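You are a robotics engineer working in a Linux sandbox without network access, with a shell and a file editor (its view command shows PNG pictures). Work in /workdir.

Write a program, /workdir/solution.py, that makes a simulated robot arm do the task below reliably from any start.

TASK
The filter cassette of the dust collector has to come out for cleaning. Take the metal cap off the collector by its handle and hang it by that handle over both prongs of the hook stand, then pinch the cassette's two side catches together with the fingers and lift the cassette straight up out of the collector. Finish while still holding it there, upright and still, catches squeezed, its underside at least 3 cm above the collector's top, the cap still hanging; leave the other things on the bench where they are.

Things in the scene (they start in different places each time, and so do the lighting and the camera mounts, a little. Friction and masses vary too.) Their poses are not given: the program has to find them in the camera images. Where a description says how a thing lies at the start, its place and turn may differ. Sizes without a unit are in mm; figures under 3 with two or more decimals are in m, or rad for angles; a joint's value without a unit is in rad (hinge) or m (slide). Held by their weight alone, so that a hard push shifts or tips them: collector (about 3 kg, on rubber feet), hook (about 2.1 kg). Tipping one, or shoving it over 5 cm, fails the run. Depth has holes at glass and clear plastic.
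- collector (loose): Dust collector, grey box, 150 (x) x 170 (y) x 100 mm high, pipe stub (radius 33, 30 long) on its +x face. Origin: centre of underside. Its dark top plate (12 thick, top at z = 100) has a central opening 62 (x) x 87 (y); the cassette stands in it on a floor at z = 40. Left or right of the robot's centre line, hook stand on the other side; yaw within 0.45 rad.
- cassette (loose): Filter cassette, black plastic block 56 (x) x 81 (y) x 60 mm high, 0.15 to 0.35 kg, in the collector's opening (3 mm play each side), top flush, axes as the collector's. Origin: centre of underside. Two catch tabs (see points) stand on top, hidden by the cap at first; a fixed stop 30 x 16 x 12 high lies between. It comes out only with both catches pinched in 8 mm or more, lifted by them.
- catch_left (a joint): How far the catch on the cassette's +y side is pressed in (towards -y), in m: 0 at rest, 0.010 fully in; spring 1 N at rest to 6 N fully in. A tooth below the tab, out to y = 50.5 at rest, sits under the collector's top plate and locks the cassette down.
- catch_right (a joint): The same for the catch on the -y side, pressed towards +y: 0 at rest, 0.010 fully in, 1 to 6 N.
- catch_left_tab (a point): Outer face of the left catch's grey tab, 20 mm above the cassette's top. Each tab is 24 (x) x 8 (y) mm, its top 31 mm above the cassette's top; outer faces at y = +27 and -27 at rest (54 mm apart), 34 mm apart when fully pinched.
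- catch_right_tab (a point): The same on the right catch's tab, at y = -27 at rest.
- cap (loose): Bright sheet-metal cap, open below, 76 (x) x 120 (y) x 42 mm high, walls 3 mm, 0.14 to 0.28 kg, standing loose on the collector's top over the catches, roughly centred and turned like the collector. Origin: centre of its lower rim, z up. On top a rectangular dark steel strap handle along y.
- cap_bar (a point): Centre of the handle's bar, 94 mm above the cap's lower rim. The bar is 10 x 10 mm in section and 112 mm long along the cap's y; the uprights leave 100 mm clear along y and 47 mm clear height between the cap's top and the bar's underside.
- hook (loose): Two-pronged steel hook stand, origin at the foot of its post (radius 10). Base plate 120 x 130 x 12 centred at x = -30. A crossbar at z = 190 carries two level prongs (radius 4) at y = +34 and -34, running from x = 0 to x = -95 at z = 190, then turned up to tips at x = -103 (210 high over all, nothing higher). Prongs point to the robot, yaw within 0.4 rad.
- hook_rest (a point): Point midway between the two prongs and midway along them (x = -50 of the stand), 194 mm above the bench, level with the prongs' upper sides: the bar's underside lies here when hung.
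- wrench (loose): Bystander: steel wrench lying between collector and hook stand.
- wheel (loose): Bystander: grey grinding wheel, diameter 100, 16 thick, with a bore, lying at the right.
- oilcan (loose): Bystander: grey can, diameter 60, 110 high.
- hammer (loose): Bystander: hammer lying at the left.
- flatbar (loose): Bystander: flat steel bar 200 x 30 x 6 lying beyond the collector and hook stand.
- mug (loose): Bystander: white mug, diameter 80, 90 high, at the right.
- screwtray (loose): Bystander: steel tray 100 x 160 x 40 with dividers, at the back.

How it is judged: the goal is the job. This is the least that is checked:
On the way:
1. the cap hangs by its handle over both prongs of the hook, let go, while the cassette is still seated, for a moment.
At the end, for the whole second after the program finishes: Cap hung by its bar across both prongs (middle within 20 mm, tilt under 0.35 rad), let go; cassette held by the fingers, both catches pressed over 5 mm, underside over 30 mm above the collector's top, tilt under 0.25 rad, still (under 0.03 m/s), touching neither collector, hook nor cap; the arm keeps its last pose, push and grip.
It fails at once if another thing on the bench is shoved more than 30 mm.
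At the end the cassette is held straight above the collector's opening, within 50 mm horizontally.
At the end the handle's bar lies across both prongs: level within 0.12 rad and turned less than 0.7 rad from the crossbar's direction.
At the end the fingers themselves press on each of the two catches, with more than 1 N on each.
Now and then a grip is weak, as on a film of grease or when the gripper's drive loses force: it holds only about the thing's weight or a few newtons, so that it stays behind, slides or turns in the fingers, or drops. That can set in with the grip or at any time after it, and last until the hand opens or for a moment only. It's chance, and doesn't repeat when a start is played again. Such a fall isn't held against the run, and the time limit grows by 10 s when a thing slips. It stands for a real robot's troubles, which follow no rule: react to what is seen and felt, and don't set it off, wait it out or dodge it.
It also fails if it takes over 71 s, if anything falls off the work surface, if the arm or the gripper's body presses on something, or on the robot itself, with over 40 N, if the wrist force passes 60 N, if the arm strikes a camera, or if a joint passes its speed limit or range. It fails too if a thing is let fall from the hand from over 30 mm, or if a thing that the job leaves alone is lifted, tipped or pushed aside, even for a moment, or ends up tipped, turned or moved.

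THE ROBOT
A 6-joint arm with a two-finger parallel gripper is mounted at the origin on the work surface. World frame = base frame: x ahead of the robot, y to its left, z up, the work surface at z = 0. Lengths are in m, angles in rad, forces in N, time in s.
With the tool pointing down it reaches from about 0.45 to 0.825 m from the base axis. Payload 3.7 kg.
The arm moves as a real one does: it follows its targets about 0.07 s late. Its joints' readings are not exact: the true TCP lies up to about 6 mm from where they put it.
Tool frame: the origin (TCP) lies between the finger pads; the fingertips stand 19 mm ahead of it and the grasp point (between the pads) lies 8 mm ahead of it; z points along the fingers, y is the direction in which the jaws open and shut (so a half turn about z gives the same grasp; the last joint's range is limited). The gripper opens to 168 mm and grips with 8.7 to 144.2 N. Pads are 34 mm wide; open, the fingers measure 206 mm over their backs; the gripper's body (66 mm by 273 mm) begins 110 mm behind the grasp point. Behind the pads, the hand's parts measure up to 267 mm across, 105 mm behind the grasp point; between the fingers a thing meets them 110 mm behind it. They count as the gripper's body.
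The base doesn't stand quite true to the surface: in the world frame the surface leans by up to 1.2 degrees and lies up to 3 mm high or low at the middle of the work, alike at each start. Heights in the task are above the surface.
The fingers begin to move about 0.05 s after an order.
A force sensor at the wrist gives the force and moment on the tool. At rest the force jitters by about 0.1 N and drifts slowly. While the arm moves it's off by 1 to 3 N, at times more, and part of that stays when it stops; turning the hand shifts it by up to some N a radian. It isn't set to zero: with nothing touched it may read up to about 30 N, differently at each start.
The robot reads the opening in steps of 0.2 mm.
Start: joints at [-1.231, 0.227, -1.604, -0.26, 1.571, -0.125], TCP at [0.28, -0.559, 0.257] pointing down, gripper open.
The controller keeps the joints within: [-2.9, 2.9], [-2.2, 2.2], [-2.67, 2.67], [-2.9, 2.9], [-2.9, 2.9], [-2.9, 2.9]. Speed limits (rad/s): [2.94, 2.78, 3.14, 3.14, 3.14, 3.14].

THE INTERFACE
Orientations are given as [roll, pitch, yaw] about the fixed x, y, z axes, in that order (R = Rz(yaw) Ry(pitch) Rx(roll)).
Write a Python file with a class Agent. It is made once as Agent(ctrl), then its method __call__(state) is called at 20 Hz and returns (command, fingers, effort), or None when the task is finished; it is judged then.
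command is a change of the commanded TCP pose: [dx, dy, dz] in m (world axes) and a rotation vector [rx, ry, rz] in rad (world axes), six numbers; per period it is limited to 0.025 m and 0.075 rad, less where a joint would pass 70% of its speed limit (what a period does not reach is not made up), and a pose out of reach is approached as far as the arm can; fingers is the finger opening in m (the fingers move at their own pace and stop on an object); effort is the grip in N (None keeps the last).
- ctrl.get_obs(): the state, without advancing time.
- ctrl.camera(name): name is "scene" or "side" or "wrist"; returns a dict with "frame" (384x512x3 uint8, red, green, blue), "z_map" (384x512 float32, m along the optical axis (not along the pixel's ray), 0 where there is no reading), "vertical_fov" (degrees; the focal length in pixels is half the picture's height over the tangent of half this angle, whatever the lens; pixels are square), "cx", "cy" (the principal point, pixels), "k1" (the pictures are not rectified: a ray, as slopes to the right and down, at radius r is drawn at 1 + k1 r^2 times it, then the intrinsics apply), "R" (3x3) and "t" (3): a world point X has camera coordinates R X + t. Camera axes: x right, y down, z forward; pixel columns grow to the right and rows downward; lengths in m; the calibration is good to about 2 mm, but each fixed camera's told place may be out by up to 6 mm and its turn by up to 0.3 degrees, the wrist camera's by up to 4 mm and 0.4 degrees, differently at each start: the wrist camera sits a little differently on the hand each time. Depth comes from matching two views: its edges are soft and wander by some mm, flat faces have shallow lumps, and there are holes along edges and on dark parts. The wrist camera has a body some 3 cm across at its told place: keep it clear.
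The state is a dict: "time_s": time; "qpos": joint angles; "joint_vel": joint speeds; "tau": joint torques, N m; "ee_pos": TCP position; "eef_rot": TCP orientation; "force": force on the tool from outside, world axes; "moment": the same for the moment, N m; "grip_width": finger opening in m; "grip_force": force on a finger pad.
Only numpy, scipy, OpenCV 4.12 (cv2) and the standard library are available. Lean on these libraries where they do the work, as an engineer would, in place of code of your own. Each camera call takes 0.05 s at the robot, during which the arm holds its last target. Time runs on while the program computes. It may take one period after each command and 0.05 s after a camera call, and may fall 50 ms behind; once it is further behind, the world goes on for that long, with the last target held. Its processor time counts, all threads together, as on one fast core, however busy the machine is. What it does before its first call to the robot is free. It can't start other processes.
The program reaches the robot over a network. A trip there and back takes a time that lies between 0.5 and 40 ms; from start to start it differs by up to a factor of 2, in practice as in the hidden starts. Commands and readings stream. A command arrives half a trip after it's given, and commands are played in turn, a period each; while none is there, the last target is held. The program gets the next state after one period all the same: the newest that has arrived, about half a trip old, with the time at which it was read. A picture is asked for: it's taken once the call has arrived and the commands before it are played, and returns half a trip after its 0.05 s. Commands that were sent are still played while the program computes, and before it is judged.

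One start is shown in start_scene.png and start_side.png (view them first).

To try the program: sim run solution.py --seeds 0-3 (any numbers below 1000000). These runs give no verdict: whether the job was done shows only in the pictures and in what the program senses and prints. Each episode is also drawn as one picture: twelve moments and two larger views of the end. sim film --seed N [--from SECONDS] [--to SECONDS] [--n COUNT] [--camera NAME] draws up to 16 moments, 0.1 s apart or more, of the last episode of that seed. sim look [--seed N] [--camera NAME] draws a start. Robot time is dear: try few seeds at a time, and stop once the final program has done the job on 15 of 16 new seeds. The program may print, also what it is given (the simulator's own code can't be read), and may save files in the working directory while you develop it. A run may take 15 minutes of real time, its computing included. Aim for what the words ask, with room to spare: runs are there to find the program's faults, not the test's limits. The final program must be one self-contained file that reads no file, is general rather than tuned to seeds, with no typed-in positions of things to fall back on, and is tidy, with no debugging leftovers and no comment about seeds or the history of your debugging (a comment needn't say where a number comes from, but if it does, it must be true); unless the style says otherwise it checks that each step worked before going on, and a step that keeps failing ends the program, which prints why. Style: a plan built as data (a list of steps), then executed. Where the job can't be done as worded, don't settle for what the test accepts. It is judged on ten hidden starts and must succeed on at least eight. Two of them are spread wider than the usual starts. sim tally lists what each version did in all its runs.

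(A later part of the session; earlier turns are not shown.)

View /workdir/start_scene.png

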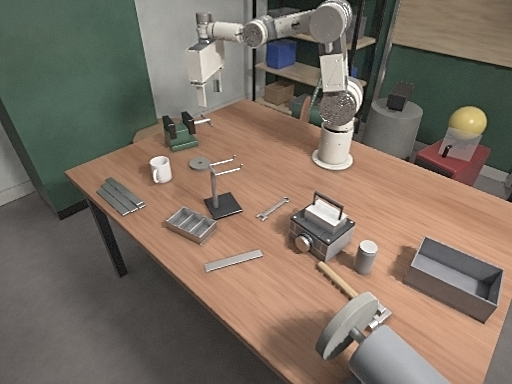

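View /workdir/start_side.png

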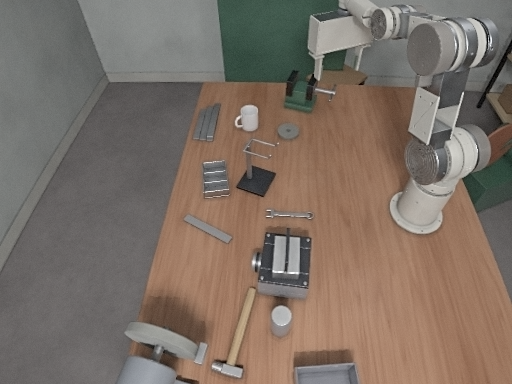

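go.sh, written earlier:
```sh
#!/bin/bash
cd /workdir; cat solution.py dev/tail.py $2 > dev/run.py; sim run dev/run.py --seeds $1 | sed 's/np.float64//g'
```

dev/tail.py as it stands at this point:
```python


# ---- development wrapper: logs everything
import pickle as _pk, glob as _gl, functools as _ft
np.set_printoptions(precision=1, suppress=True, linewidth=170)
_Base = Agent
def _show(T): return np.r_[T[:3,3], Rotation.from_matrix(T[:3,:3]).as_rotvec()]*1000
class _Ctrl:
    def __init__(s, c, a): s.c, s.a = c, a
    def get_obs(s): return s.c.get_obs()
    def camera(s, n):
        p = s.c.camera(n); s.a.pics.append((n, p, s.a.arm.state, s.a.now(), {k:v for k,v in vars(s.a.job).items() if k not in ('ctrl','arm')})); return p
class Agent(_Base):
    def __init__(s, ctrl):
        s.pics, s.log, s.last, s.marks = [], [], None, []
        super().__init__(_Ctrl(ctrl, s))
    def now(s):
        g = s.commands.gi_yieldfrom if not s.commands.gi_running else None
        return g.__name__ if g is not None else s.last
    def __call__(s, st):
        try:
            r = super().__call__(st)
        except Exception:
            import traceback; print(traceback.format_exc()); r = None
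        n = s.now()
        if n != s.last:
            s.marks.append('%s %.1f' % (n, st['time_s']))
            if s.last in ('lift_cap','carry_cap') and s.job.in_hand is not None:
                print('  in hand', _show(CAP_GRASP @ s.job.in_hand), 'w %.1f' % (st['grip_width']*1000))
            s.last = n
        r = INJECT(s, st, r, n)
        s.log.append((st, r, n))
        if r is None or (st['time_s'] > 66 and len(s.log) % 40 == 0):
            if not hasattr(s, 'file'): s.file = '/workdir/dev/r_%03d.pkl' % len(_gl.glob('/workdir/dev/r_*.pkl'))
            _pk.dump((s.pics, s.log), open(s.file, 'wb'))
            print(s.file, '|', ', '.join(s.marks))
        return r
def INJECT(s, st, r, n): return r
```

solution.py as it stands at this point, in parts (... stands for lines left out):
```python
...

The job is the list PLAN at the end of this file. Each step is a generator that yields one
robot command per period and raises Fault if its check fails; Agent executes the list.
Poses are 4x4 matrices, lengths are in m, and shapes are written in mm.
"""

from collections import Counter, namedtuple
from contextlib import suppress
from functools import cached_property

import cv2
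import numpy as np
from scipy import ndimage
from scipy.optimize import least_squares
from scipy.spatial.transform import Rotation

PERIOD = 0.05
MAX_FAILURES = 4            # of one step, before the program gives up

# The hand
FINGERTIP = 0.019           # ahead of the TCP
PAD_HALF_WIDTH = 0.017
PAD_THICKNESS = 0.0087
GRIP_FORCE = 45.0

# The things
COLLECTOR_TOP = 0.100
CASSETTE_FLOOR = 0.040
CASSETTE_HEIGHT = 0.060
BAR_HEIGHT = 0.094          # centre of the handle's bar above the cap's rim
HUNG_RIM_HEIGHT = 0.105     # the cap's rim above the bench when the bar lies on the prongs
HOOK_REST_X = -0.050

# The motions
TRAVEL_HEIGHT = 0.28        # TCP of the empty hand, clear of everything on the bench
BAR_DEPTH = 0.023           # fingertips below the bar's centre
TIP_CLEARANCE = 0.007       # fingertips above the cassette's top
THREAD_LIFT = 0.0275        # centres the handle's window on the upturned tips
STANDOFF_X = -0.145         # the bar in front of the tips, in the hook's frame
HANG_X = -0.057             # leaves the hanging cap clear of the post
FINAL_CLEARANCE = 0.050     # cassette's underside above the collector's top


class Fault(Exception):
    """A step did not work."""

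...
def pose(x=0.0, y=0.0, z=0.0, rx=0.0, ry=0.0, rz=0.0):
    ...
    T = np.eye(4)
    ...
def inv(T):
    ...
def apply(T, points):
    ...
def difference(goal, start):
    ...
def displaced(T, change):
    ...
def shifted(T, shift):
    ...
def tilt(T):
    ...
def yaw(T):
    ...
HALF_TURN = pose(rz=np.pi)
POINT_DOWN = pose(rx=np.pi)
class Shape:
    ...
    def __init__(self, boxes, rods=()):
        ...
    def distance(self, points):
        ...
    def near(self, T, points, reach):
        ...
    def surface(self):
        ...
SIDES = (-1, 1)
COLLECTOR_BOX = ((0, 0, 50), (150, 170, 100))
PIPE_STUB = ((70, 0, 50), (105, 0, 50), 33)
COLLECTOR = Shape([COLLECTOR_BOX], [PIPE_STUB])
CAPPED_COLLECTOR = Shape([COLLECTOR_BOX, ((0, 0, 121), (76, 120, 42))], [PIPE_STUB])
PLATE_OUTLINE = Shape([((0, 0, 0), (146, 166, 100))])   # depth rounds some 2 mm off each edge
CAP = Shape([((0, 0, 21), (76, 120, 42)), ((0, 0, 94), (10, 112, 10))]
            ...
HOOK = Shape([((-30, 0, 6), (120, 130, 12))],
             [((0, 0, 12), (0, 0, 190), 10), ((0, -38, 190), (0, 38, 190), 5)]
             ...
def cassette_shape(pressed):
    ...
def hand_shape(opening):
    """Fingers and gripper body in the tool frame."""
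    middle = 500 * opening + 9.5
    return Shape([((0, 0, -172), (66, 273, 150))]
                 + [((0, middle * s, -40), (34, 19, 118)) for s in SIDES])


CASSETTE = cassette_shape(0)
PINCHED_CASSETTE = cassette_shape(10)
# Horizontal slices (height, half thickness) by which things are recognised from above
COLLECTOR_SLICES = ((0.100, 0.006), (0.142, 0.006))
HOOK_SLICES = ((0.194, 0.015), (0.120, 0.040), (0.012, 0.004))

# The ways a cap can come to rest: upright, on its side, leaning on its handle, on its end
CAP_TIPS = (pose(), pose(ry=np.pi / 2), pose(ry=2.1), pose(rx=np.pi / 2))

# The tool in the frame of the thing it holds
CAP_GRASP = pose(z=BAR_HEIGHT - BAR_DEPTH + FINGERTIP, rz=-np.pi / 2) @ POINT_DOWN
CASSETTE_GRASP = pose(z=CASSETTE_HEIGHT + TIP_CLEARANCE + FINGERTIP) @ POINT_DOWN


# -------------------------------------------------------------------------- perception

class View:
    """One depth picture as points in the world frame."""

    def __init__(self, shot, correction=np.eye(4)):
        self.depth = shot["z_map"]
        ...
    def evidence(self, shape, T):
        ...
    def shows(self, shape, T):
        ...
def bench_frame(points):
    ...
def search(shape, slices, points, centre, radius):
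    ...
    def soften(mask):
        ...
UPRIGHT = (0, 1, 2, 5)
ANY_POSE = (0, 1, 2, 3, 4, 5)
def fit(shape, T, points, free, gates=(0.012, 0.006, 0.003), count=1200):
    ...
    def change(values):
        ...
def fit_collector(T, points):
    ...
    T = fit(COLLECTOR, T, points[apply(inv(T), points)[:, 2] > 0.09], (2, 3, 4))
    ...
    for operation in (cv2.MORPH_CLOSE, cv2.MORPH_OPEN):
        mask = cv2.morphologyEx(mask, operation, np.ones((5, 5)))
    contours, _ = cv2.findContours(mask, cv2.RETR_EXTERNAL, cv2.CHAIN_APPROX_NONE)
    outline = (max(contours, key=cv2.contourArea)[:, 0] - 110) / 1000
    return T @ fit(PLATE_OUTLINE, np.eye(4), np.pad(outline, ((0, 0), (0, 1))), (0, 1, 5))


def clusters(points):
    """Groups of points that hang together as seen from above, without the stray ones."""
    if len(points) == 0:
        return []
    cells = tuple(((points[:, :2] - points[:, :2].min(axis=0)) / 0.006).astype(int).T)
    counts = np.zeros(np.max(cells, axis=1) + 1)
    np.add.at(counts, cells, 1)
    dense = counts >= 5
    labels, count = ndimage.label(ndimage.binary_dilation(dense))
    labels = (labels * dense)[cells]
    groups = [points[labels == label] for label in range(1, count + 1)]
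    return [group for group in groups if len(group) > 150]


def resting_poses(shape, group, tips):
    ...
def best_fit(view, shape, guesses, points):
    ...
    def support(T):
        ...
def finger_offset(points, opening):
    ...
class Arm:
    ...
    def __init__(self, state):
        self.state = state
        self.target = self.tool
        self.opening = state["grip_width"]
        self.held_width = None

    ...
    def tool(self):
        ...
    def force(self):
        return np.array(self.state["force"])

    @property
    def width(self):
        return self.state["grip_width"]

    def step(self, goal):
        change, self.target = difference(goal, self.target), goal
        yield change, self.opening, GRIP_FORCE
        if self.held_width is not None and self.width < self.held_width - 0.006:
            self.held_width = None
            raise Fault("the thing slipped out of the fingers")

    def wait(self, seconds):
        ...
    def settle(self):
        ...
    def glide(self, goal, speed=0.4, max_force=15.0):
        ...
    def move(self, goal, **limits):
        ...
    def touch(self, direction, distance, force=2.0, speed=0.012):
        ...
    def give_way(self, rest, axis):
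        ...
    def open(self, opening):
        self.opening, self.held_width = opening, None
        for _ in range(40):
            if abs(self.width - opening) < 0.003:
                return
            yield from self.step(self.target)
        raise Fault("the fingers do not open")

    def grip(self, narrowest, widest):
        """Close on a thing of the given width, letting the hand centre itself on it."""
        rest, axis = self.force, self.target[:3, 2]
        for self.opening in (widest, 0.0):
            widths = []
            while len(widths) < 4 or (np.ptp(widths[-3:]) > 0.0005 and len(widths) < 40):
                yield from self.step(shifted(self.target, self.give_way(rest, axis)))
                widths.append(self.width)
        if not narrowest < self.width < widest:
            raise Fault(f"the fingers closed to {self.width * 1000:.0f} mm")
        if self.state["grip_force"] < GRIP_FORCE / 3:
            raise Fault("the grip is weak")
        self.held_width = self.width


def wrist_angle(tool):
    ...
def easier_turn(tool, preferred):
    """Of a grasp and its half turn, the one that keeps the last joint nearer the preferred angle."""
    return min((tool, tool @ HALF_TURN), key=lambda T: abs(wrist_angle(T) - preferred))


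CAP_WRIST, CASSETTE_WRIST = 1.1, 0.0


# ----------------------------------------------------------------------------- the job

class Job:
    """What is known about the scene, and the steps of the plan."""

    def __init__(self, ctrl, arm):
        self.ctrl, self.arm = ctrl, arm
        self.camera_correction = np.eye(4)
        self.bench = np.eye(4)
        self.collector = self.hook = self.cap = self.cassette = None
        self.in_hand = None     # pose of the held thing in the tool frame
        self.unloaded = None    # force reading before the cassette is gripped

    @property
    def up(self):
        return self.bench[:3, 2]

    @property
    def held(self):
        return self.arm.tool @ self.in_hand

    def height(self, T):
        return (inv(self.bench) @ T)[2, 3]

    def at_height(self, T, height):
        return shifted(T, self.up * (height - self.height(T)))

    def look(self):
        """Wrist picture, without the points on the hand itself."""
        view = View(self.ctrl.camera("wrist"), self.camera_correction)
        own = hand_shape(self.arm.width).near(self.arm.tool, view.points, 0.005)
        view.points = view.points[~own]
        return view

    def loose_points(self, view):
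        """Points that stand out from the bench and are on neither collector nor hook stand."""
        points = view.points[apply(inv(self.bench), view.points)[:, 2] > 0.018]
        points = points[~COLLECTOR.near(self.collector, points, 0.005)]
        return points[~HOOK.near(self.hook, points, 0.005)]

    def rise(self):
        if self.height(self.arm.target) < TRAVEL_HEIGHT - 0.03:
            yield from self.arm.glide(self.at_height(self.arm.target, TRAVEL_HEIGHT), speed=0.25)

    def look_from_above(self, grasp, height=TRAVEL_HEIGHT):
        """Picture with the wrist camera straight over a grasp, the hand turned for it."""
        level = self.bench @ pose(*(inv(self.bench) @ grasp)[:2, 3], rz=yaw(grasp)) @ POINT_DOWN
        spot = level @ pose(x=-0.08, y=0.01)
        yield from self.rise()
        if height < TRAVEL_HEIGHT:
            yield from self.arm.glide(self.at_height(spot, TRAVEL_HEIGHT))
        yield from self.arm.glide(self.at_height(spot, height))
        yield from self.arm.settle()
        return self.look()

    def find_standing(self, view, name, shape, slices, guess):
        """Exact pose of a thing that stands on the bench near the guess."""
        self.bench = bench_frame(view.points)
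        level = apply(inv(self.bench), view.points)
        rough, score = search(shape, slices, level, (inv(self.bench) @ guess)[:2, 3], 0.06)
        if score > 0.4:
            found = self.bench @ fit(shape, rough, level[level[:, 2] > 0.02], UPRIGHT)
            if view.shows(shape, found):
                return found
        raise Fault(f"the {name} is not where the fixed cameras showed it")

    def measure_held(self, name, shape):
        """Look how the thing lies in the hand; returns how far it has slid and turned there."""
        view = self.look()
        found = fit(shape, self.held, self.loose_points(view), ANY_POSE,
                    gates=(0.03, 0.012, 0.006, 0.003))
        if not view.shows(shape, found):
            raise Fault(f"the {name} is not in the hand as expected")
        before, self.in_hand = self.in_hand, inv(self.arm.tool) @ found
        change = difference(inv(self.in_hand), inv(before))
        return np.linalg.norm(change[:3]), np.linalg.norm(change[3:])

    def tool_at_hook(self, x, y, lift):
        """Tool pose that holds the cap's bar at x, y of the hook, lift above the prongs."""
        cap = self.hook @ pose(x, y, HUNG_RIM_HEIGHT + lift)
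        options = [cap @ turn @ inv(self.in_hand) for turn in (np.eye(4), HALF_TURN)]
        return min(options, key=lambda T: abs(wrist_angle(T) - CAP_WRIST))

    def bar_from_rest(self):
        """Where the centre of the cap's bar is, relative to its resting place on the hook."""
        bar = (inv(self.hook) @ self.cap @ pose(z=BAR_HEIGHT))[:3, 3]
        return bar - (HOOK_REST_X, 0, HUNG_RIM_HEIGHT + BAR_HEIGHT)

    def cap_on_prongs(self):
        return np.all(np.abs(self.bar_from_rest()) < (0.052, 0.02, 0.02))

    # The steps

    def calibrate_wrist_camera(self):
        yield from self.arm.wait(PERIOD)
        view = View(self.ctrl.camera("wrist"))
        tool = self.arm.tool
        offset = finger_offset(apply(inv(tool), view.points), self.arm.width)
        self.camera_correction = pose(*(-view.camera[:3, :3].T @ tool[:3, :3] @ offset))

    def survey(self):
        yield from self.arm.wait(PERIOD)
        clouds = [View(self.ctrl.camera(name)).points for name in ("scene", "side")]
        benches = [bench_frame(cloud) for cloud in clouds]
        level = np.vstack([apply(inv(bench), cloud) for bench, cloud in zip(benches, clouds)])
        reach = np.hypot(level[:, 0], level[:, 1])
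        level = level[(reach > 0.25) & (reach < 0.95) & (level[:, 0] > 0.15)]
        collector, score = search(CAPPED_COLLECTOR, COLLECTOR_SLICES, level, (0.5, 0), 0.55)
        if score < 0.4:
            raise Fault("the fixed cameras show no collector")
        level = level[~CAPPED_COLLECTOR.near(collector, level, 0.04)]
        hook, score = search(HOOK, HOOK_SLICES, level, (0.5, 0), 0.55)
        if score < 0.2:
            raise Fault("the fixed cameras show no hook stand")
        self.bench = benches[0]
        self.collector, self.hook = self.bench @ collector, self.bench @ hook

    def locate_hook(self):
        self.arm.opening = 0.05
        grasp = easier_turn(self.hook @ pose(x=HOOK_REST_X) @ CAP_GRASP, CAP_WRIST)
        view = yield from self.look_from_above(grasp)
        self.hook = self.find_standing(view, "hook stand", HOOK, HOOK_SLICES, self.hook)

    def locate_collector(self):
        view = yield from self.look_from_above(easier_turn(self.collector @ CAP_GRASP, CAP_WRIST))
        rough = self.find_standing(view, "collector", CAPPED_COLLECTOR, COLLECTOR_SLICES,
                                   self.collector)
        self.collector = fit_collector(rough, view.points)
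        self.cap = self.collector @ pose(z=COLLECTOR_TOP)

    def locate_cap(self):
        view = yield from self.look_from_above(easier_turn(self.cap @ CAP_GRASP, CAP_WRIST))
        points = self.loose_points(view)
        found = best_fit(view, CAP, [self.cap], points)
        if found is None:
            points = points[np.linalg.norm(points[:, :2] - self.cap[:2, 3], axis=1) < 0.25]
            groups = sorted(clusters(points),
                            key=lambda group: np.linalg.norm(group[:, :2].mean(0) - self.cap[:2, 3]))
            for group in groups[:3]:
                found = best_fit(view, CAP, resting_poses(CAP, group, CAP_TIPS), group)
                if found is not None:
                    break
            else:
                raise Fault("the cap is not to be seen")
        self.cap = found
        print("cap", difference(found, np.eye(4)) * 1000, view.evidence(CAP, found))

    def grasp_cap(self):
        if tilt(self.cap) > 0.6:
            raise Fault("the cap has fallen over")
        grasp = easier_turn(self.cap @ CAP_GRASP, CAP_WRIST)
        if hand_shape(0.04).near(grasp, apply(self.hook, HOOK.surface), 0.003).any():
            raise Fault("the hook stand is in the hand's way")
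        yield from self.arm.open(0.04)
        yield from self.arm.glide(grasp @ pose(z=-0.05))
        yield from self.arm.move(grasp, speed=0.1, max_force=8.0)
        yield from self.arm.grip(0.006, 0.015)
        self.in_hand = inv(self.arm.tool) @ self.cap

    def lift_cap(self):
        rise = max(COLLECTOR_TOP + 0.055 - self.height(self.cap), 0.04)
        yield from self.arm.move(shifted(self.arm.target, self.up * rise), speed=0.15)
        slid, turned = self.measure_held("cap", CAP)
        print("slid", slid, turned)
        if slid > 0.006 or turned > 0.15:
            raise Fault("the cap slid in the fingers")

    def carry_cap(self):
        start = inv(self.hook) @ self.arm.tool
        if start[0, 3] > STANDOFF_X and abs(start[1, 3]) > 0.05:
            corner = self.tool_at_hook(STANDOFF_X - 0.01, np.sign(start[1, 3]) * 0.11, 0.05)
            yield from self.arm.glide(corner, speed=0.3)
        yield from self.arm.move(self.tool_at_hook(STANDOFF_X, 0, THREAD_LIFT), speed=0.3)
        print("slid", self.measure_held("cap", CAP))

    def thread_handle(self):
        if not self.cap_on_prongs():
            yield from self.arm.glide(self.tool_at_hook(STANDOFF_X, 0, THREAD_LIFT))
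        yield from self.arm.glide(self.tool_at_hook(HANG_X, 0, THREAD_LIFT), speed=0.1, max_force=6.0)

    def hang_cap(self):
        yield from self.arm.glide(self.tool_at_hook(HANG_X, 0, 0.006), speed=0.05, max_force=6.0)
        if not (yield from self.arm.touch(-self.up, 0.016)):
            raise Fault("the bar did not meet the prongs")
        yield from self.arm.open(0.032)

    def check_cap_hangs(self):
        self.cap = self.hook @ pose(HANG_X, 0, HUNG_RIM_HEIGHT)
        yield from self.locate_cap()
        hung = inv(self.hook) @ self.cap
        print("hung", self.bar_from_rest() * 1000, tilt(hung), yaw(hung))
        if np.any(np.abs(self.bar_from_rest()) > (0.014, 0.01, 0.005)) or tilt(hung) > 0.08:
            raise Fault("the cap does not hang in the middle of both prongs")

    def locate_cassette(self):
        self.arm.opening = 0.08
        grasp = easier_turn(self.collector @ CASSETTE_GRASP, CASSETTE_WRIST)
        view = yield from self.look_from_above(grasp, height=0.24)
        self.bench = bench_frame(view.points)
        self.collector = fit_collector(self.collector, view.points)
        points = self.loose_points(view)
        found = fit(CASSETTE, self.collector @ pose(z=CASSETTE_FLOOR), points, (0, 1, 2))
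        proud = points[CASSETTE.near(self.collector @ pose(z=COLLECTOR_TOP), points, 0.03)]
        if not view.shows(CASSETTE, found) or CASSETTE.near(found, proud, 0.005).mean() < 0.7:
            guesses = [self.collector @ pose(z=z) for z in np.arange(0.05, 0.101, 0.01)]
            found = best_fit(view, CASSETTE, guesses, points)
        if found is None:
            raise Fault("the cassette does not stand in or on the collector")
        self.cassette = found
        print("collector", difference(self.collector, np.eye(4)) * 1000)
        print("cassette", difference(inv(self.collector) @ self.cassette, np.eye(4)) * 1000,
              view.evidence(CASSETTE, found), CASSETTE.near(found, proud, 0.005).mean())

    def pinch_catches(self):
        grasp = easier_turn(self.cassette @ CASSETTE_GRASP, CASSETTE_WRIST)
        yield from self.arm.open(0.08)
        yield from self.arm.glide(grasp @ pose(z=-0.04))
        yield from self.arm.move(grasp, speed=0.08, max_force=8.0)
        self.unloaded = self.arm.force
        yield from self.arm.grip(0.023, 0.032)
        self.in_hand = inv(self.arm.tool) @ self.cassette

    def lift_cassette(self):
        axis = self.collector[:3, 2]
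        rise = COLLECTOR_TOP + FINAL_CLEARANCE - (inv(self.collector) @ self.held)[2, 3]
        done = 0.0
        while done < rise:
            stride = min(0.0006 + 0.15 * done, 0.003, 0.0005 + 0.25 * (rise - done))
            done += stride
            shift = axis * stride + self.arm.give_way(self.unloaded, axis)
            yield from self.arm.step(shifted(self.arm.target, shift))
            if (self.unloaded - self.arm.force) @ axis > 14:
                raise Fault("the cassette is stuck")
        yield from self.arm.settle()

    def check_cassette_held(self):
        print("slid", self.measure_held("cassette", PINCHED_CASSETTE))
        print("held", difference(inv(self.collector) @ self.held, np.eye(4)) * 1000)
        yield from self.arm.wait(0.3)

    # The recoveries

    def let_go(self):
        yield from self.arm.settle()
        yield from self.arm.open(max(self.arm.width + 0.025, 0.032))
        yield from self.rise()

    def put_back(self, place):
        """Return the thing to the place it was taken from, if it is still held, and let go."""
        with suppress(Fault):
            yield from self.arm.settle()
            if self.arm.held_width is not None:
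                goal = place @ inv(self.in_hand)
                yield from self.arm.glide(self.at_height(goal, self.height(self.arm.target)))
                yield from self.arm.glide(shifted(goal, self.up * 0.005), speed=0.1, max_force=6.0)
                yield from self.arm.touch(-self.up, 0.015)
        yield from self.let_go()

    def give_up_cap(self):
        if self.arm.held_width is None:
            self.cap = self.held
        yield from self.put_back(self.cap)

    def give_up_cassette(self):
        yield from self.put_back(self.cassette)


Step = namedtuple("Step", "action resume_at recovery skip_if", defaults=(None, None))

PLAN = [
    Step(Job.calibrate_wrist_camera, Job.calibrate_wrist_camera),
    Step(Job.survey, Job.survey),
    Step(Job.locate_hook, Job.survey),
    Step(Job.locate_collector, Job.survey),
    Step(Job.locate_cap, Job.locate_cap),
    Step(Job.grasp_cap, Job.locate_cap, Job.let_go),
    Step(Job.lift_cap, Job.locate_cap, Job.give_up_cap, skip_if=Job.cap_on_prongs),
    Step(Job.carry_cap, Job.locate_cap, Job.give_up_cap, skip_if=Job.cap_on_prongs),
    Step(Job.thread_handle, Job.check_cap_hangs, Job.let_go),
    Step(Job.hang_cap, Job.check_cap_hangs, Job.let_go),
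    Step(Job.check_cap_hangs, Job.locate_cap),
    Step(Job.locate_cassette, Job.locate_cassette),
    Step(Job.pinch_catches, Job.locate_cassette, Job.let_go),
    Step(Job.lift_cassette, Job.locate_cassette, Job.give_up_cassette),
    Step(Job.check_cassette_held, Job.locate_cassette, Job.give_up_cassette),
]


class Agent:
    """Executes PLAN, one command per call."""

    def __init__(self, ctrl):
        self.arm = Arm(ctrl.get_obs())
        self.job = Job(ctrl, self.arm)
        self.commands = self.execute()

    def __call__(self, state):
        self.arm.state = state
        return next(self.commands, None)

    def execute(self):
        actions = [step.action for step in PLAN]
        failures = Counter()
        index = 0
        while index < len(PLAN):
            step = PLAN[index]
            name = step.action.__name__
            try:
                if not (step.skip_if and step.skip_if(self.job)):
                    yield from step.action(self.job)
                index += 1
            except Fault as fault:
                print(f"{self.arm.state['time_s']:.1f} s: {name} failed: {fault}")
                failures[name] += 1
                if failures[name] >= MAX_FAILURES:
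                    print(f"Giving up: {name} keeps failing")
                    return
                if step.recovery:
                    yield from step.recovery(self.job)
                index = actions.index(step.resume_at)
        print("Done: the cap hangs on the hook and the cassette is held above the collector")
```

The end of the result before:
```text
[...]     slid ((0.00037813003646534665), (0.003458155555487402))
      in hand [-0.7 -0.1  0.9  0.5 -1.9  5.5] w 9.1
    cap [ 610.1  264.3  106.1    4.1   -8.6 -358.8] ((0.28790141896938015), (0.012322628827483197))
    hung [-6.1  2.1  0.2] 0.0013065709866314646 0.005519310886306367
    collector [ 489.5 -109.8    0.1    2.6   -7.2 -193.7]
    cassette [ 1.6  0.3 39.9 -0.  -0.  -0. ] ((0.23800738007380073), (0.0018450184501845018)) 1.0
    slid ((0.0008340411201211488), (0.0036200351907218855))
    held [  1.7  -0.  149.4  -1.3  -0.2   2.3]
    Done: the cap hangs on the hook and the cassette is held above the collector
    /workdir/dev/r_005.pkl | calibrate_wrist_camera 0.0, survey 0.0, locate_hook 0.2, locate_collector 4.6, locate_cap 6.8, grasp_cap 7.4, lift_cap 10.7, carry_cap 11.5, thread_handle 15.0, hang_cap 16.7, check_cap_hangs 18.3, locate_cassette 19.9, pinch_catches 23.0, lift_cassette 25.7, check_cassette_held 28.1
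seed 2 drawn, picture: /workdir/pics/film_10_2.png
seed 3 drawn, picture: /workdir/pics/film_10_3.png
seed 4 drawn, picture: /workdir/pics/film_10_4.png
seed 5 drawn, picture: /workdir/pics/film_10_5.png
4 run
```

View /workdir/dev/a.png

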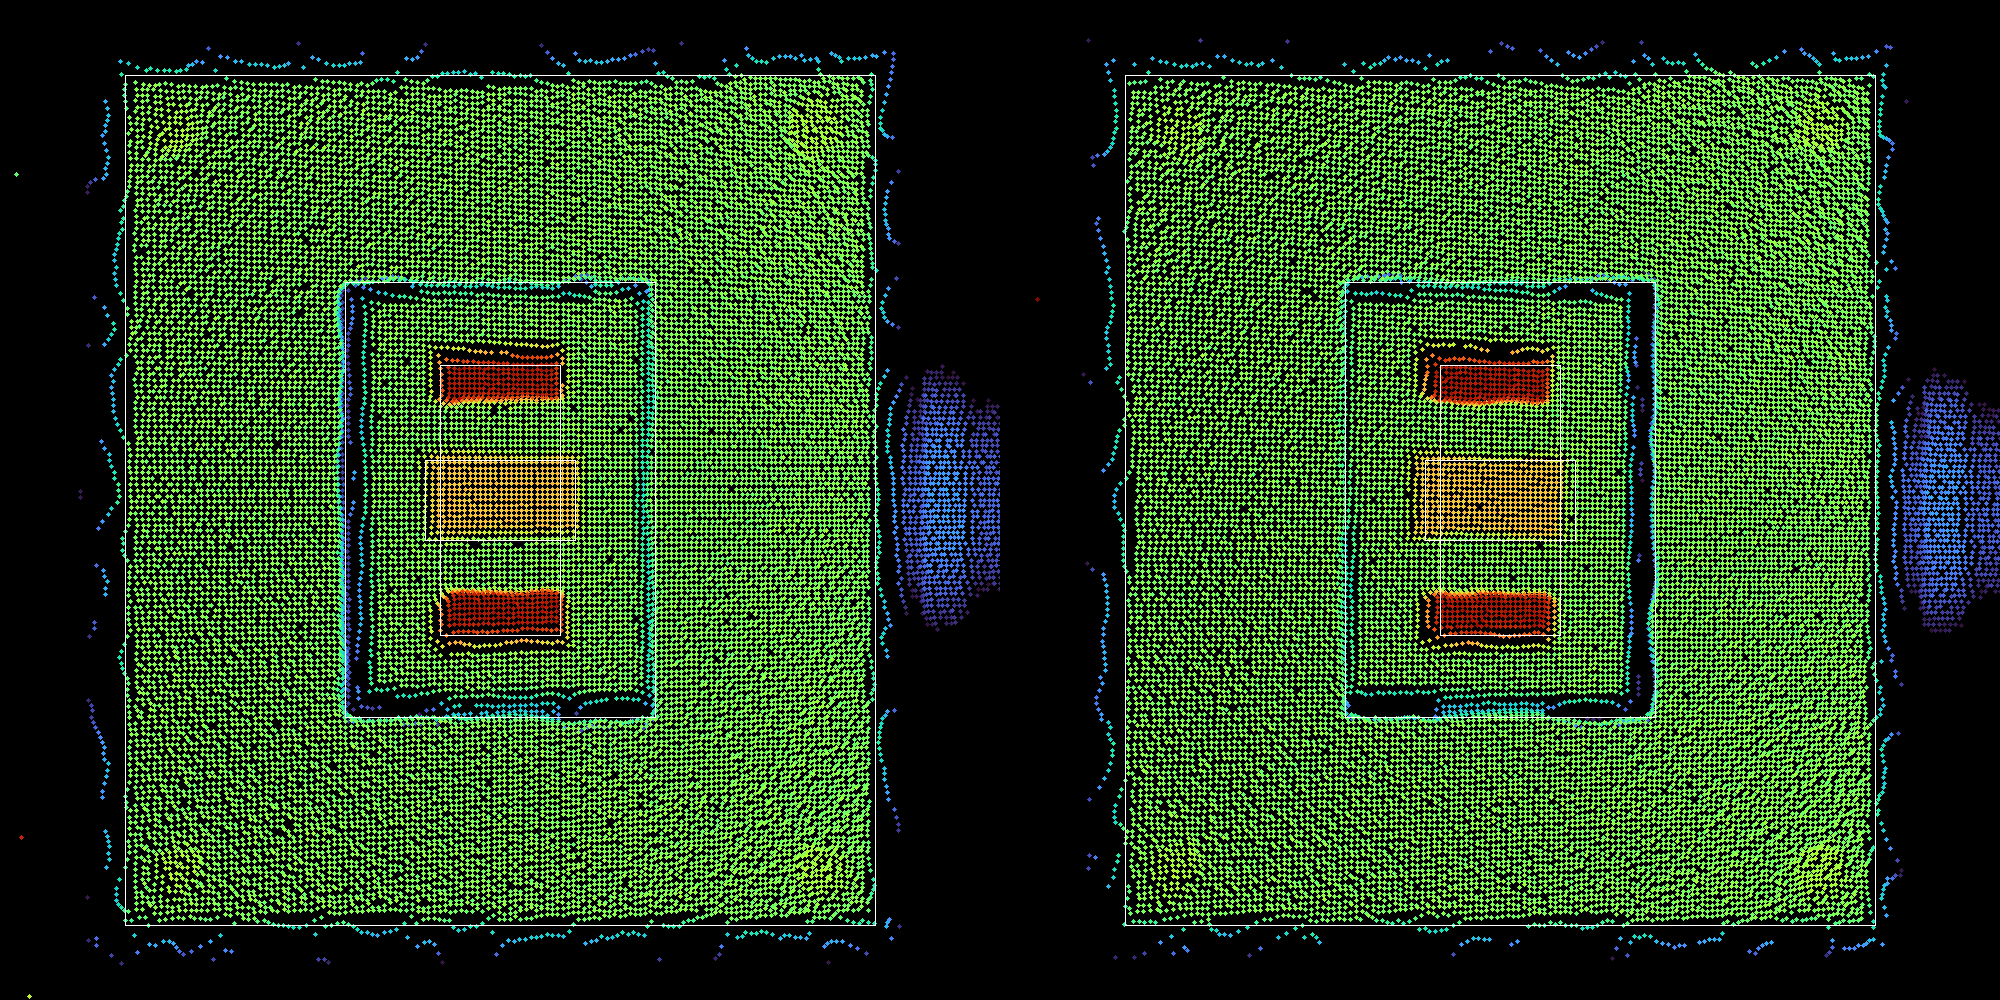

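```bash
cd /workdir; cp solution.py dev/v2.py; python3 - <<'E'
s=open('solution.py').read()
def rep(a,b,n=1):
    global s
    assert s.count(a)>=1,a
    s=s.replace(a,b)
rep('''STANDOFF_X = -0.145         # the bar in front of the tips, in the hook's frame
''','''TURNING_X = -0.185          # bar in the hook's frame: the cap can turn clear of the tips
STANDOFF_X = -0.155         # in front of the tips, ready to thread
''')
rep('''BAR_DEPTH = 0.023           # fingertips below the bar's centre
TIP_CLEARANCE = 0.007       # fingertips above the cassette's top
''','''CARRY_LIFT = 0.050          # above the hanging height; the rim clears the catches
''')
rep('''    """Fingers and gripper body in the tool frame."""
    middle = 500 * opening + 9.5
    return Shape([((0, 0, -172), (66, 273, 150))]
''','''    """Gripper body, wrist camera and fingers in the tool frame."""
    middle = 500 * opening + 9.5
    return Shape([((0, 0, -172), (66, 273, 150)), ((86, -11, -201), (40, 40, 40))]
''')
i=s.index("# The tool in the frame of the thing"); j=s.index("# -------------------------------------------------------------------------- perception")
s=s[:i]+'''# A grasp: the tool in the thing's frame, the opening before it, the least and greatest reading
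# when it has closed (the pads' V-grooves let narrow parts sink in), and the preferred angle of
# the last joint.
Grasp = namedtuple("Grasp", "tool opening narrowest widest wrist")

BAR_GRASP = Grasp(pose(z=BAR_HEIGHT - 0.023 + FINGERTIP, rz=-np.pi / 2) @ POINT_DOWN,
                  0.034, 0.006, 0.015, 1.1)
BAR_ENDS_GRASP = Grasp(pose(z=BAR_HEIGHT - 0.015 + FINGERTIP) @ POINT_DOWN,
                       0.135, 0.092, 0.113, 0.0)
CATCH_GRASP = Grasp(pose(z=CASSETTE_HEIGHT + 0.007 + FINGERTIP) @ POINT_DOWN,
                    0.080, 0.023, 0.032, 0.0)


'''+s[j:]
rep('''        self.opening = state["grip_width"]
        self.held_width = None
''','''        self.opening = state["grip_width"]
        self.held_width = None      # the reading when the grip closed; None if nothing is held
''')
rep('''    def step(self, goal):
''','''    @property
    def holding(self):
        return self.held_width is not None

    def step(self, goal):
''')
rep("if self.held_width is not None and self.width","if self.holding and self.width")
i=s.index("    def grip(self"); j=s.index("# ----------------------------------------------------------------------------- the job")
s=s[:i]+'''    def check_grip(self, grasp):
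        if not grasp.narrowest < self.width < grasp.widest:
            raise Fault(f"the fingers stand at {self.width * 1000:.0f} mm")
        if self.state["grip_force"] < GRIP_FORCE / 3:
            raise Fault("the grip is weak")

    def grip(self, grasp):
        """Close in two stages to soften the impact, letting the hand centre itself."""
        rest, axis = self.force, self.target[:3, 2]
        for opening in (grasp.widest, 0.0):
            self.opening, widths = opening, []
            while len(widths) < 4 or (np.ptp(widths[-3:]) > 0.0005 and len(widths) < 40):
                yield from self.step(shifted(self.target, self.give_way(rest, axis)))
                widths.append(self.width)
        self.check_grip(grasp)
        self.held_width = self.width


def wrist_angle(tool):
    """Approximate angle of the last joint for a tool that points down."""
    angle = np.arctan2(tool[1, 3], tool[0, 3]) - 0.15 - yaw(tool)
    return (angle + np.pi) % (2 * np.pi) - np.pi


def tool_for(place, grasp, in_hand=None):
    """Tool pose for a thing at place, or at its half turn if that suits the last joint better."""
    tool = grasp.tool if in_hand is None else inv(in_hand)
    return min((place @ tool, place @ HALF_TURN @ tool),
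               key=lambda T: abs(wrist_angle(T) - grasp.wrist))


'''+s[j:]
i=s.index("class Job:")
s=s[:i]+'''class Job:
    """What is known about the scene, and the steps of the plan."""

    def __init__(self, ctrl, arm):
        self.ctrl, self.arm = ctrl, arm
        self.camera_correction = np.eye(4)
        self.bench = np.eye(4)
        self.collector = self.hook = self.cap = self.cassette = None
        self.grasp = None       # the grasp in use
        self.in_hand = None     # pose of the held thing in the tool frame
        self.unloaded = None    # force reading just before the grip

    @property
    def up(self):
        return self.bench[:3, 2]

    @property
    def held(self):
        return self.arm.tool @ self.in_hand

    def height(self, T):
        return (inv(self.bench) @ T)[2, 3]

    def at_height(self, T, height):
        return shifted(T, self.up * (height - self.height(T)))

    def tool_to_hold_at(self, place):
        return tool_for(place, self.grasp, self.in_hand)

    def tool_at_hook(self, x, y, lift):
        """Tool pose that holds the cap's bar at x, y of the hook, lift above the prongs."""
        return self.tool_to_hold_at(self.hook @ pose(x, y, HUNG_RIM_HEIGHT + lift))

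    def bar_from_rest(self):
        """Where the centre of the cap's bar is, relative to its resting place on the hook."""
        bar = (inv(self.hook) @ self.cap @ pose(z=BAR_HEIGHT))[:3, 3]
        return bar - (HOOK_REST_X, 0, HUNG_RIM_HEIGHT + BAR_HEIGHT)

    def cap_on_prongs(self):
        return np.all(np.abs(self.bar_from_rest()) < (0.052, 0.02, 0.02))

    # Looking

    def look(self):
        """Wrist picture, without the points on the hand itself."""
        view = View(self.ctrl.camera("wrist"), self.camera_correction)
        own = hand_shape(self.arm.width).near(self.arm.tool, view.points, 0.005)
        view.points = view.points[~own]
        return view

    def look_from_above(self, tool, height=TRAVEL_HEIGHT):
        """Picture with the wrist camera straight over a tool pose, the hand turned as for it."""
        level = self.bench @ pose(*(inv(self.bench) @ tool)[:2, 3], rz=yaw(tool)) @ POINT_DOWN
        spot = self.at_height(level @ pose(x=-0.08, y=0.01), height)
        yield from self.rise()
        if np.abs(difference(spot, self.arm.target)).max() > 0.03:
            yield from self.arm.glide(self.at_height(spot, TRAVEL_HEIGHT))
            if height < TRAVEL_HEIGHT:
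                yield from self.arm.glide(spot)
        yield from self.arm.settle()
        return self.look()

    def loose_points(self, view):
        """Points that stand out from the bench and are on neither collector nor hook stand."""
        points = view.points[apply(inv(self.bench), view.points)[:, 2] > 0.018]
        points = points[~COLLECTOR.near(self.collector, points, 0.005)]
        return points[~HOOK.near(self.hook, points, 0.005)]

    def find_standing(self, view, name, shape, slices, guess):
        """Exact pose of a thing that stands on the bench near the guess."""
        self.bench = bench_frame(view.points)
        level = apply(inv(self.bench), view.points)
        rough, score = search(shape, slices, level, (inv(self.bench) @ guess)[:2, 3], 0.06)
        if score > 0.4:
            found = self.bench @ fit(shape, rough, level[level[:, 2] > 0.02], UPRIGHT)
            if view.shows(shape, found):
                return found
        raise Fault(f"the {name} is not where the fixed cameras showed it")

    def measure_held(self, view, name, shape):
        """Update how the thing lies in the hand; returns how far it has slid and turned there."""
        found = fit(shape, self.held, self.loose_points(view), ANY_POSE,
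                    gates=(0.03, 0.012, 0.006, 0.003))
        if not view.shows(shape, found):
            raise Fault(f"the {name} is not in the hand as expected")
        before, self.in_hand = self.in_hand, inv(self.arm.tool) @ found
        change = difference(inv(self.in_hand), inv(before))
        return np.linalg.norm(change[:3]), np.linalg.norm(change[3:])

    # Handling

    def rise(self):
        if self.height(self.arm.target) < TRAVEL_HEIGHT - 0.01:
            yield from self.arm.glide(self.at_height(self.arm.target, TRAVEL_HEIGHT), speed=0.25)

    def take(self, place, grasp):
        """Come down on the thing at place and grip it."""
        self.grasp, self.in_hand = grasp, inv(grasp.tool)
        tool = tool_for(place, grasp)
        above = tool @ pose(z=-0.045)
        yield from self.arm.open(grasp.opening)
        if self.height(above) < 0.16:
            yield from self.arm.glide(self.at_height(above, self.height(self.arm.target)))
        yield from self.arm.glide(above, speed=0.25)
        yield from self.arm.move(tool, speed=0.08, max_force=8.0)
        self.unloaded = self.arm.force
        yield from self.arm.grip(grasp)

    def put_back(self, place):
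        """Lower the held thing towards place until it rests on something, and let go."""
        yield from self.arm.settle()
        goal = self.tool_to_hold_at(place)
        gap = self.height(self.arm.target) - self.height(goal)
        yield from self.arm.glide(shifted(goal, self.up * gap), speed=0.1)
        if not (yield from self.arm.touch(-self.up, gap + 0.01, force=4.0, speed=0.03)):
            yield from self.arm.settle()
        yield from self.let_go()

    def let_go(self):
        if self.grasp is not None:
            yield from self.arm.open(self.grasp.opening)
        yield from self.arm.settle()
        yield from self.rise()

    # The steps

    def calibrate_wrist_camera(self):
        yield from self.arm.wait(PERIOD)
        view = View(self.ctrl.camera("wrist"))
        tool = self.arm.tool
        offset = finger_offset(apply(inv(tool), view.points), self.arm.width)
        self.camera_correction = pose(*(-view.camera[:3, :3].T @ tool[:3, :3] @ offset))

    def survey(self):
        """Find collector and hook stand roughly, with the fixed cameras."""
        yield from self.arm.wait(PERIOD)
        clouds = [View(self.ctrl.camera(name)).points for name in ("scene", "side")]
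        benches = [bench_frame(cloud) for cloud in clouds]
        level = np.vstack([apply(inv(bench), cloud) for bench, cloud in zip(benches, clouds)])
        reach = np.hypot(level[:, 0], level[:, 1])
        level = level[(reach > 0.25) & (reach < 0.95) & (level[:, 0] > 0.15)]
        collector, score = search(CAPPED_COLLECTOR, COLLECTOR_SLICES, level, *WORK_AREA)
        if score < 0.4:
            raise Fault("the fixed cameras show no collector")
        level = level[~CAPPED_COLLECTOR.near(collector, level, 0.04)]
        hook, score = search(HOOK, HOOK_SLICES, level, *WORK_AREA)
        if score < 0.2:
            raise Fault("the fixed cameras show no hook stand")
        self.bench = benches[0]
        self.collector, self.hook = self.bench @ collector, self.bench @ hook

    def locate_hook(self):
        self.arm.opening = BAR_GRASP.opening
        view = yield from self.look_from_above(tool_for(self.hook @ pose(HOOK_REST_X), BAR_GRASP))
        self.hook = self.find_standing(view, "hook stand", HOOK, HOOK_SLICES, self.hook)

    def locate_collector(self):
        view = yield from self.look_from_above(tool_for(self.collector, BAR_GRASP))
        rough = self.find_standing(view, "collector", CAPPED_COLLECTOR, COLLECTOR_SLICES,
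                                   self.collector)
        self.collector = fit_collector(rough, view.points)
        self.cap = self.collector @ pose(z=COLLECTOR_TOP)

    def locate_cap(self):
        """Find the cap where it is expected, or else wherever it has come to rest nearby."""
        view = yield from self.look_from_above(tool_for(self.cap, BAR_GRASP))
        points = self.loose_points(view)
        found = best_fit(view, CAP, [self.cap], points)
        if found is None:
            for group in clusters(points, self.cap[:2, 3], 0.25)[:3]:
                found = best_fit(view, CAP, resting_poses(CAP, group, CAP_TIPS), group)
                if found is not None:
                    break
            else:
                raise Fault("the cap is not to be seen")
        self.cap = found

    def grasp_cap(self):
        if tilt(self.cap) > 0.7:
            raise Fault("the cap has fallen over")
        stand = apply(self.hook, HOOK.surface)
        for grasp in (BAR_GRASP, BAR_ENDS_GRASP):
            if not hand_shape(grasp.opening).near(tool_for(self.cap, grasp), stand, 0.003).any():
                yield from self.take(self.cap, grasp)
                return
        raise Fault("the hook stand is in the hand's way")

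    def lift_cap(self):
        x, y, z = (inv(self.hook) @ self.cap)[:3, 3]
        away = min(TURNING_X - x, 0) if abs(y) < 0.1 else 0
        rise = max(HUNG_RIM_HEIGHT + CARRY_LIFT - z, 0.04)
        goal = shifted(self.arm.target, self.hook[:3, :3] @ (away, 0, rise))
        yield from self.arm.move(goal, speed=0.15)
        self.arm.check_grip(self.grasp)
        slid, turned = self.measure_held(self.look(), "cap", CAP)
        if slid > 0.006 or turned > 0.15:
            raise Fault("the cap slid in the fingers")

    def carry_cap(self):
        """Come round to the front of the prongs; there, measure cap and hook in one picture."""
        side = np.clip((inv(self.hook) @ self.held)[1, 3], -0.12, 0.12)
        yield from self.arm.glide(self.tool_at_hook(TURNING_X, side, CARRY_LIFT), speed=0.3)
        yield from self.arm.glide(self.tool_at_hook(STANDOFF_X, 0, THREAD_LIFT), speed=0.3)
        yield from self.arm.settle()
        view = self.look()
        self.measure_held(view, "cap", CAP)
        hook = fit(HOOK, self.hook, view.points[~CAP.near(self.held, view.points, 0.008)], UPRIGHT)
        if view.shows(HOOK, hook):
            self.hook = hook

    def thread_handle(self):
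        if not self.cap_on_prongs():
            yield from self.arm.glide(self.tool_at_hook(STANDOFF_X, 0, THREAD_LIFT))
        yield from self.arm.glide(self.tool_at_hook(HANG_X, 0, THREAD_LIFT), 0.12, max_force=6.0)

    def hang_cap(self):
        yield from self.arm.glide(self.tool_at_hook(HANG_X, 0, 0.006), 0.05, max_force=6.0)
        if not (yield from self.arm.touch(-self.up, 0.016)):
            raise Fault("the bar did not meet the prongs")
        yield from self.arm.open(self.grasp.opening)

    def check_cap_hangs(self):
        self.cap = self.hook @ pose(HANG_X, 0, HUNG_RIM_HEIGHT)
        yield from self.locate_cap()
        central = np.all(np.abs(self.bar_from_rest()) < (0.014, 0.010, 0.005))
        if not central or tilt(inv(self.hook) @ self.cap) > 0.08:
            raise Fault("the cap does not hang in the middle of both prongs")

    def locate_cassette(self):
        """Find the cassette seated, or else standing higher, as it does after a fall."""
        self.arm.opening = CATCH_GRASP.opening
        view = yield from self.look_from_above(tool_for(self.collector, CATCH_GRASP), height=0.24)
        self.bench = bench_frame(view.points)
        self.collector = fit_collector(self.collector, view.points)
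        points = self.loose_points(view)
        points = points[CASSETTE.near(self.collector @ pose(z=COLLECTOR_TOP), points, 0.04)]
        found = fit(CASSETTE, self.collector @ pose(z=CASSETTE_FLOOR), points, (0, 1, 2))
        if not view.shows(CASSETTE, found) or CASSETTE.near(found, points, 0.005).mean() < 0.7:
            guesses = [self.collector @ pose(z=z) for z in np.arange(0.05, 0.101, 0.01)]
            found = best_fit(view, CASSETTE, guesses, points)
        if found is None or tilt(found) > 0.7:
            raise Fault("the cassette does not stand in or on the collector")
        self.cassette = found

    def pinch_catches(self):
        yield from self.take(self.cassette, CATCH_GRASP)

    def lift_cassette(self):
        """Draw the cassette straight up, giving way to the sides of the opening."""
        axis = self.collector[:3, 2]
        rise = COLLECTOR_TOP + FINAL_CLEARANCE - (inv(self.collector) @ self.held)[2, 3]
        done = 0.0
        while done < rise:
            stride = min(0.0006 + 0.15 * done, 0.003, 0.0005 + 0.25 * (rise - done))
            done += stride
            shift = axis * stride + self.arm.give_way(self.unloaded, axis)
            yield from self.arm.step(shifted(self.arm.target, shift))
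            if (self.unloaded - self.arm.force) @ axis > 14:
                raise Fault("the cassette is stuck")
        above = self.collector @ pose(z=COLLECTOR_TOP + FINAL_CLEARANCE)
        yield from self.arm.glide(self.tool_to_hold_at(above), speed=0.05)
        yield from self.arm.settle()

    def check_cassette_held(self):
        """Two pictures: it sits as it was gripped, and it is not creeping."""
        for allowed, pause in ((0.005, 0.3), (0.002, PERIOD)):
            slid, turned = self.measure_held(self.look(), "cassette", PINCHED_CASSETTE)
            if slid > allowed or turned > 0.08:
                raise Fault("the cassette slid in the fingers")
            yield from self.arm.wait(pause)
            self.arm.check_grip(self.grasp)
        x, y, z = (inv(self.collector) @ self.held)[:3, 3]
        if np.hypot(x, y) > 0.015 or z < COLLECTOR_TOP + 0.04 or tilt(self.held) > 0.12:
            raise Fault("the cassette is not upright above the opening")

    # The recoveries

    def note_lost_cap(self):
        self.cap = self.held
        yield from self.let_go()

    def put_cap_back(self):
        yield from self.put_back(self.cap)

    def put_cassette_back(self):
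        yield from self.put_back(self.cassette)

    def back_off_hook(self):
        yield from self.arm.settle()
        x = (inv(self.hook) @ self.held)[0, 3]
        if not self.cap_on_prongs():
            retreat = self.hook[:3, 0] * (STANDOFF_X - x)
            yield from self.arm.glide(shifted(self.arm.target, retreat), 0.08, max_force=10.0)

    def pause(self):
        yield from self.arm.settle()


# ---------------------------------------------------------------------------- the plan

# After a fault a step's Retry is followed: first its recovery, then the plan from resume_at on.
# if_holding takes the place of on_fault while the hand still holds something.
Retry = namedtuple("Retry", "recovery resume_at")
Step = namedtuple("Step", "action on_fault if_holding skip_if", defaults=(None, None))

PLAN = [
    Step(Job.calibrate_wrist_camera, Retry(Job.pause, Job.calibrate_wrist_camera)),
    Step(Job.survey, Retry(Job.pause, Job.survey)),
    Step(Job.locate_hook, Retry(Job.pause, Job.survey)),
    Step(Job.locate_collector, Retry(Job.pause, Job.survey)),
    Step(Job.locate_cap, Retry(Job.pause, Job.locate_cap)),
    Step(Job.grasp_cap, Retry(Job.let_go, Job.locate_cap)),
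    Step(Job.lift_cap, Retry(Job.note_lost_cap, Job.locate_cap),
         if_holding=Retry(Job.put_cap_back, Job.locate_cap), skip_if=Job.cap_on_prongs),
    Step(Job.carry_cap, Retry(Job.note_lost_cap, Job.locate_cap),
         if_holding=Retry(Job.pause, Job.carry_cap), skip_if=Job.cap_on_prongs),
    Step(Job.thread_handle, Retry(Job.let_go, Job.check_cap_hangs),
         if_holding=Retry(Job.back_off_hook, Job.carry_cap)),
    Step(Job.hang_cap, Retry(Job.let_go, Job.check_cap_hangs)),
    Step(Job.check_cap_hangs, Retry(Job.pause, Job.locate_cap)),
    Step(Job.locate_cassette, Retry(Job.pause, Job.locate_cassette)),
    Step(Job.pinch_catches, Retry(Job.let_go, Job.locate_cassette)),
    Step(Job.lift_cassette, Retry(Job.let_go, Job.locate_cassette),
         if_holding=Retry(Job.put_cassette_back, Job.locate_cassette)),
    Step(Job.check_cassette_held, Retry(Job.let_go, Job.locate_cassette),
         if_holding=Retry(Job.put_cassette_back, Job.locate_cassette)),
]


class Agent:
    """Executes PLAN, one command per call."""

    def __init__(self, ctrl):
        self.arm = Arm(ctrl.get_obs())
        self.job = Job(ctrl, self.arm)
        self.commands = self.execute()

    def __call__(self, state):
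        self.arm.state = state
        return next(self.commands, None)

    def execute(self):
        actions = [step.action for step in PLAN]
        failures = Counter()
        index, retry = 0, None
        while index < len(PLAN):
            step = PLAN[index]
            try:
                if retry:
                    yield from retry.recovery(self.job)
                    index, retry = actions.index(retry.resume_at), None
                    continue
                if not (step.skip_if and step.skip_if(self.job)):
                    yield from step.action(self.job)
                index += 1
            except Fault as fault:
                name = step.action.__name__
                print(f"{self.arm.state['time_s']:.1f} s: {name} failed: {fault}")
                failures[name] += 1
                if failures[name] >= MAX_FAILURES:
                    print(f"Giving up: {name} failed {MAX_FAILURES} times, last because {fault}")
                    return
                retry = step.if_holding if self.arm.holding and step.if_holding else step.on_fault
        print("Done: the cap hangs on the hook and the cassette is held above the collector")
'''
rep('''def clusters(points):
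    """Groups of points that hang together as seen from above, without the stray ones."""
    if''','''def clusters(points, centre, radius):
    """Groups of points that hang together as seen from above, the nearest to centre first."""
    points = points[np.linalg.norm(points[:, :2] - centre, axis=1) < radius]
    if''')
rep('''    return [group for group in groups if len(group) > 150]
''','''    return sorted((group for group in groups if len(group) > 150),
                  key=lambda group: np.linalg.norm(group[:, :2].mean(axis=0) - centre))
''')
rep("from contextlib import suppress\n","")
rep('''        if not (yield from self.arm.touch(-self.up, gap + 0.01, force=4.0, speed=0.03)):
            yield from self.arm.settle()
''','''        yield from self.arm.touch(-self.up, gap + 0.01, force=4.0, speed=0.03)
''')
rep('''# The hand
''','''WORK_AREA = ((0.5, 0.0), 0.55)      # centre and half side of the square the arm can work in

# The hand
''')
rep("of one step, before the program gives up\n\n","of one step, before the program gives up\n")
open('solution.py','w').write(s)

t=open('dev/tail.py').read()
t=t.replace('''            if s.last in ('lift_cap','carry_cap') and s.job.in_hand is not None:
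                print('  in hand', _show(CAP_GRASP @ s.job.in_hand), 'w %.1f' % (st['grip_width']*1000))
''','''            j = s.job
            if s.last in ('lift_cap','carry_cap','check_cassette_held'):
                print('  after', s.last, 'in hand', _show(j.grasp.tool @ j.in_hand), 'w %.1f' % (st['grip_width']*1000), 'in collector', _show(inv(j.collector) @ j.held)[:3])
            if s.last in ('locate_cap', 'check_cap_hangs'): print('  cap', _show(j.cap), 'from rest', j.bar_from_rest()*1000)
            if s.last == 'locate_cassette' and j.cassette is not None: print('  cassette', _show(inv(j.collector) @ j.cassette))
''')
open('dev/tail.py','w').write(t)
E
cat > dev/inj1.py <<'E'
# test rig: loosen the fingers once during the carry and once near the top of the cassette lift
def INJECT(s, st, r, n):
    d = s.__dict__.setdefault('inj', {})
    if r is None: return r
    j = s.job
    if n == 'carry_cap' and 'a' not in d and abs((inv(j.hook) @ j.held)[1,3]) < 0.17: d['a'] = 4; print('INJECT cap', st['time_s'])
    if n == 'lift_cassette' and 'b' not in d and (inv(j.collector) @ j.held)[2,3] > 0.135: d['b'] = 6; print('INJECT cassette', st['time_s'])
    if d.get('a', 0) > 0: d['a'] -= 1; return r[0], 0.016, r[2]
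    if d.get('b', 0) > 0: d['b'] -= 1; return r[0], 0.056, r[2]
    return r
E
dev/go.sh 4 dev/inj1.py
```

```text
seed 4: ran (43.02 s, 2.67 s of it while the program computed)
  peaks (forces smoothed over 0.04 s; joint_speed as a share of its limit): {'wrist_N': 12.05, 'joint_speed': 0.43}
  printed:
      cap [ 581.4  285.6   98.4    3.8   -8.8 -317.1] from rest [-34.3 536.5  -6.6]
    9.7 s: lift_cap failed: the thing slipped out of the fingers
      after lift_cap in hand [ 0. -0.  0.  0.  0.  0.] w 1.2 in collector [  2.4   8.5 145.4]
      cap [ 582.   284.1   98.4  -12.5   -6.  2829.5] from rest [-33.4 535.2  -6.6]
      after lift_cap in hand [-0.1  0.   0.9  4.2 -1.4 -1.5] w 8.6 in collector [  2.3   7.2 157. ]
    INJECT cap 18.325
      after carry_cap in hand [  16.4    0.1    1.4    3.8 -180.7    5.8] w 8.8 in collector [   9.6 -529.6  134.4]
      cap [ 471.4 -240.   101.8    4.8   -8.3 -254.7] from rest [-4.9 -0.3 -0.4]
      cassette [-0.2  1.  40.  -0.   0.  -0. ]
    INJECT cassette 32.4083
    33.0 s: check_cassette_held failed: the cassette is not in the hand as expected
    33.3 s: check_cassette_held failed: the thing slipped out of the fingers
      cassette [ 1.5 -2.4 59.5  0.  -0.   0. ]
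    Done: the cap hangs on the hook and the cassette is held above the collector
    /workdir/dev/r_006.pkl | calibrate_wrist_camera 0.0, survey 0.0, locate_hook 0.2, locate_collector 3.1, locate_cap 5.8, grasp_cap 6.3, lift_cap 9.2, note_lost_cap 9.7, locate_cap 10.6, grasp_cap 11.5, lift_cap 15.4, carry_cap 16.3, thread_handle 19.8, hang_cap 21.9, check_cap_hangs 23.4, locate_cassette 24.9, pinch_catches 27.6, lift_cassette 30.4, put_cassette_back 33.0, let_go 33.3, locate_cassette 34.5, pinch_catches 35.9, lift_cassette 38.7, check_cassette_held 41.0
seed 4 drawn, picture: /workdir/pics/film_11_4.png
1 run
```

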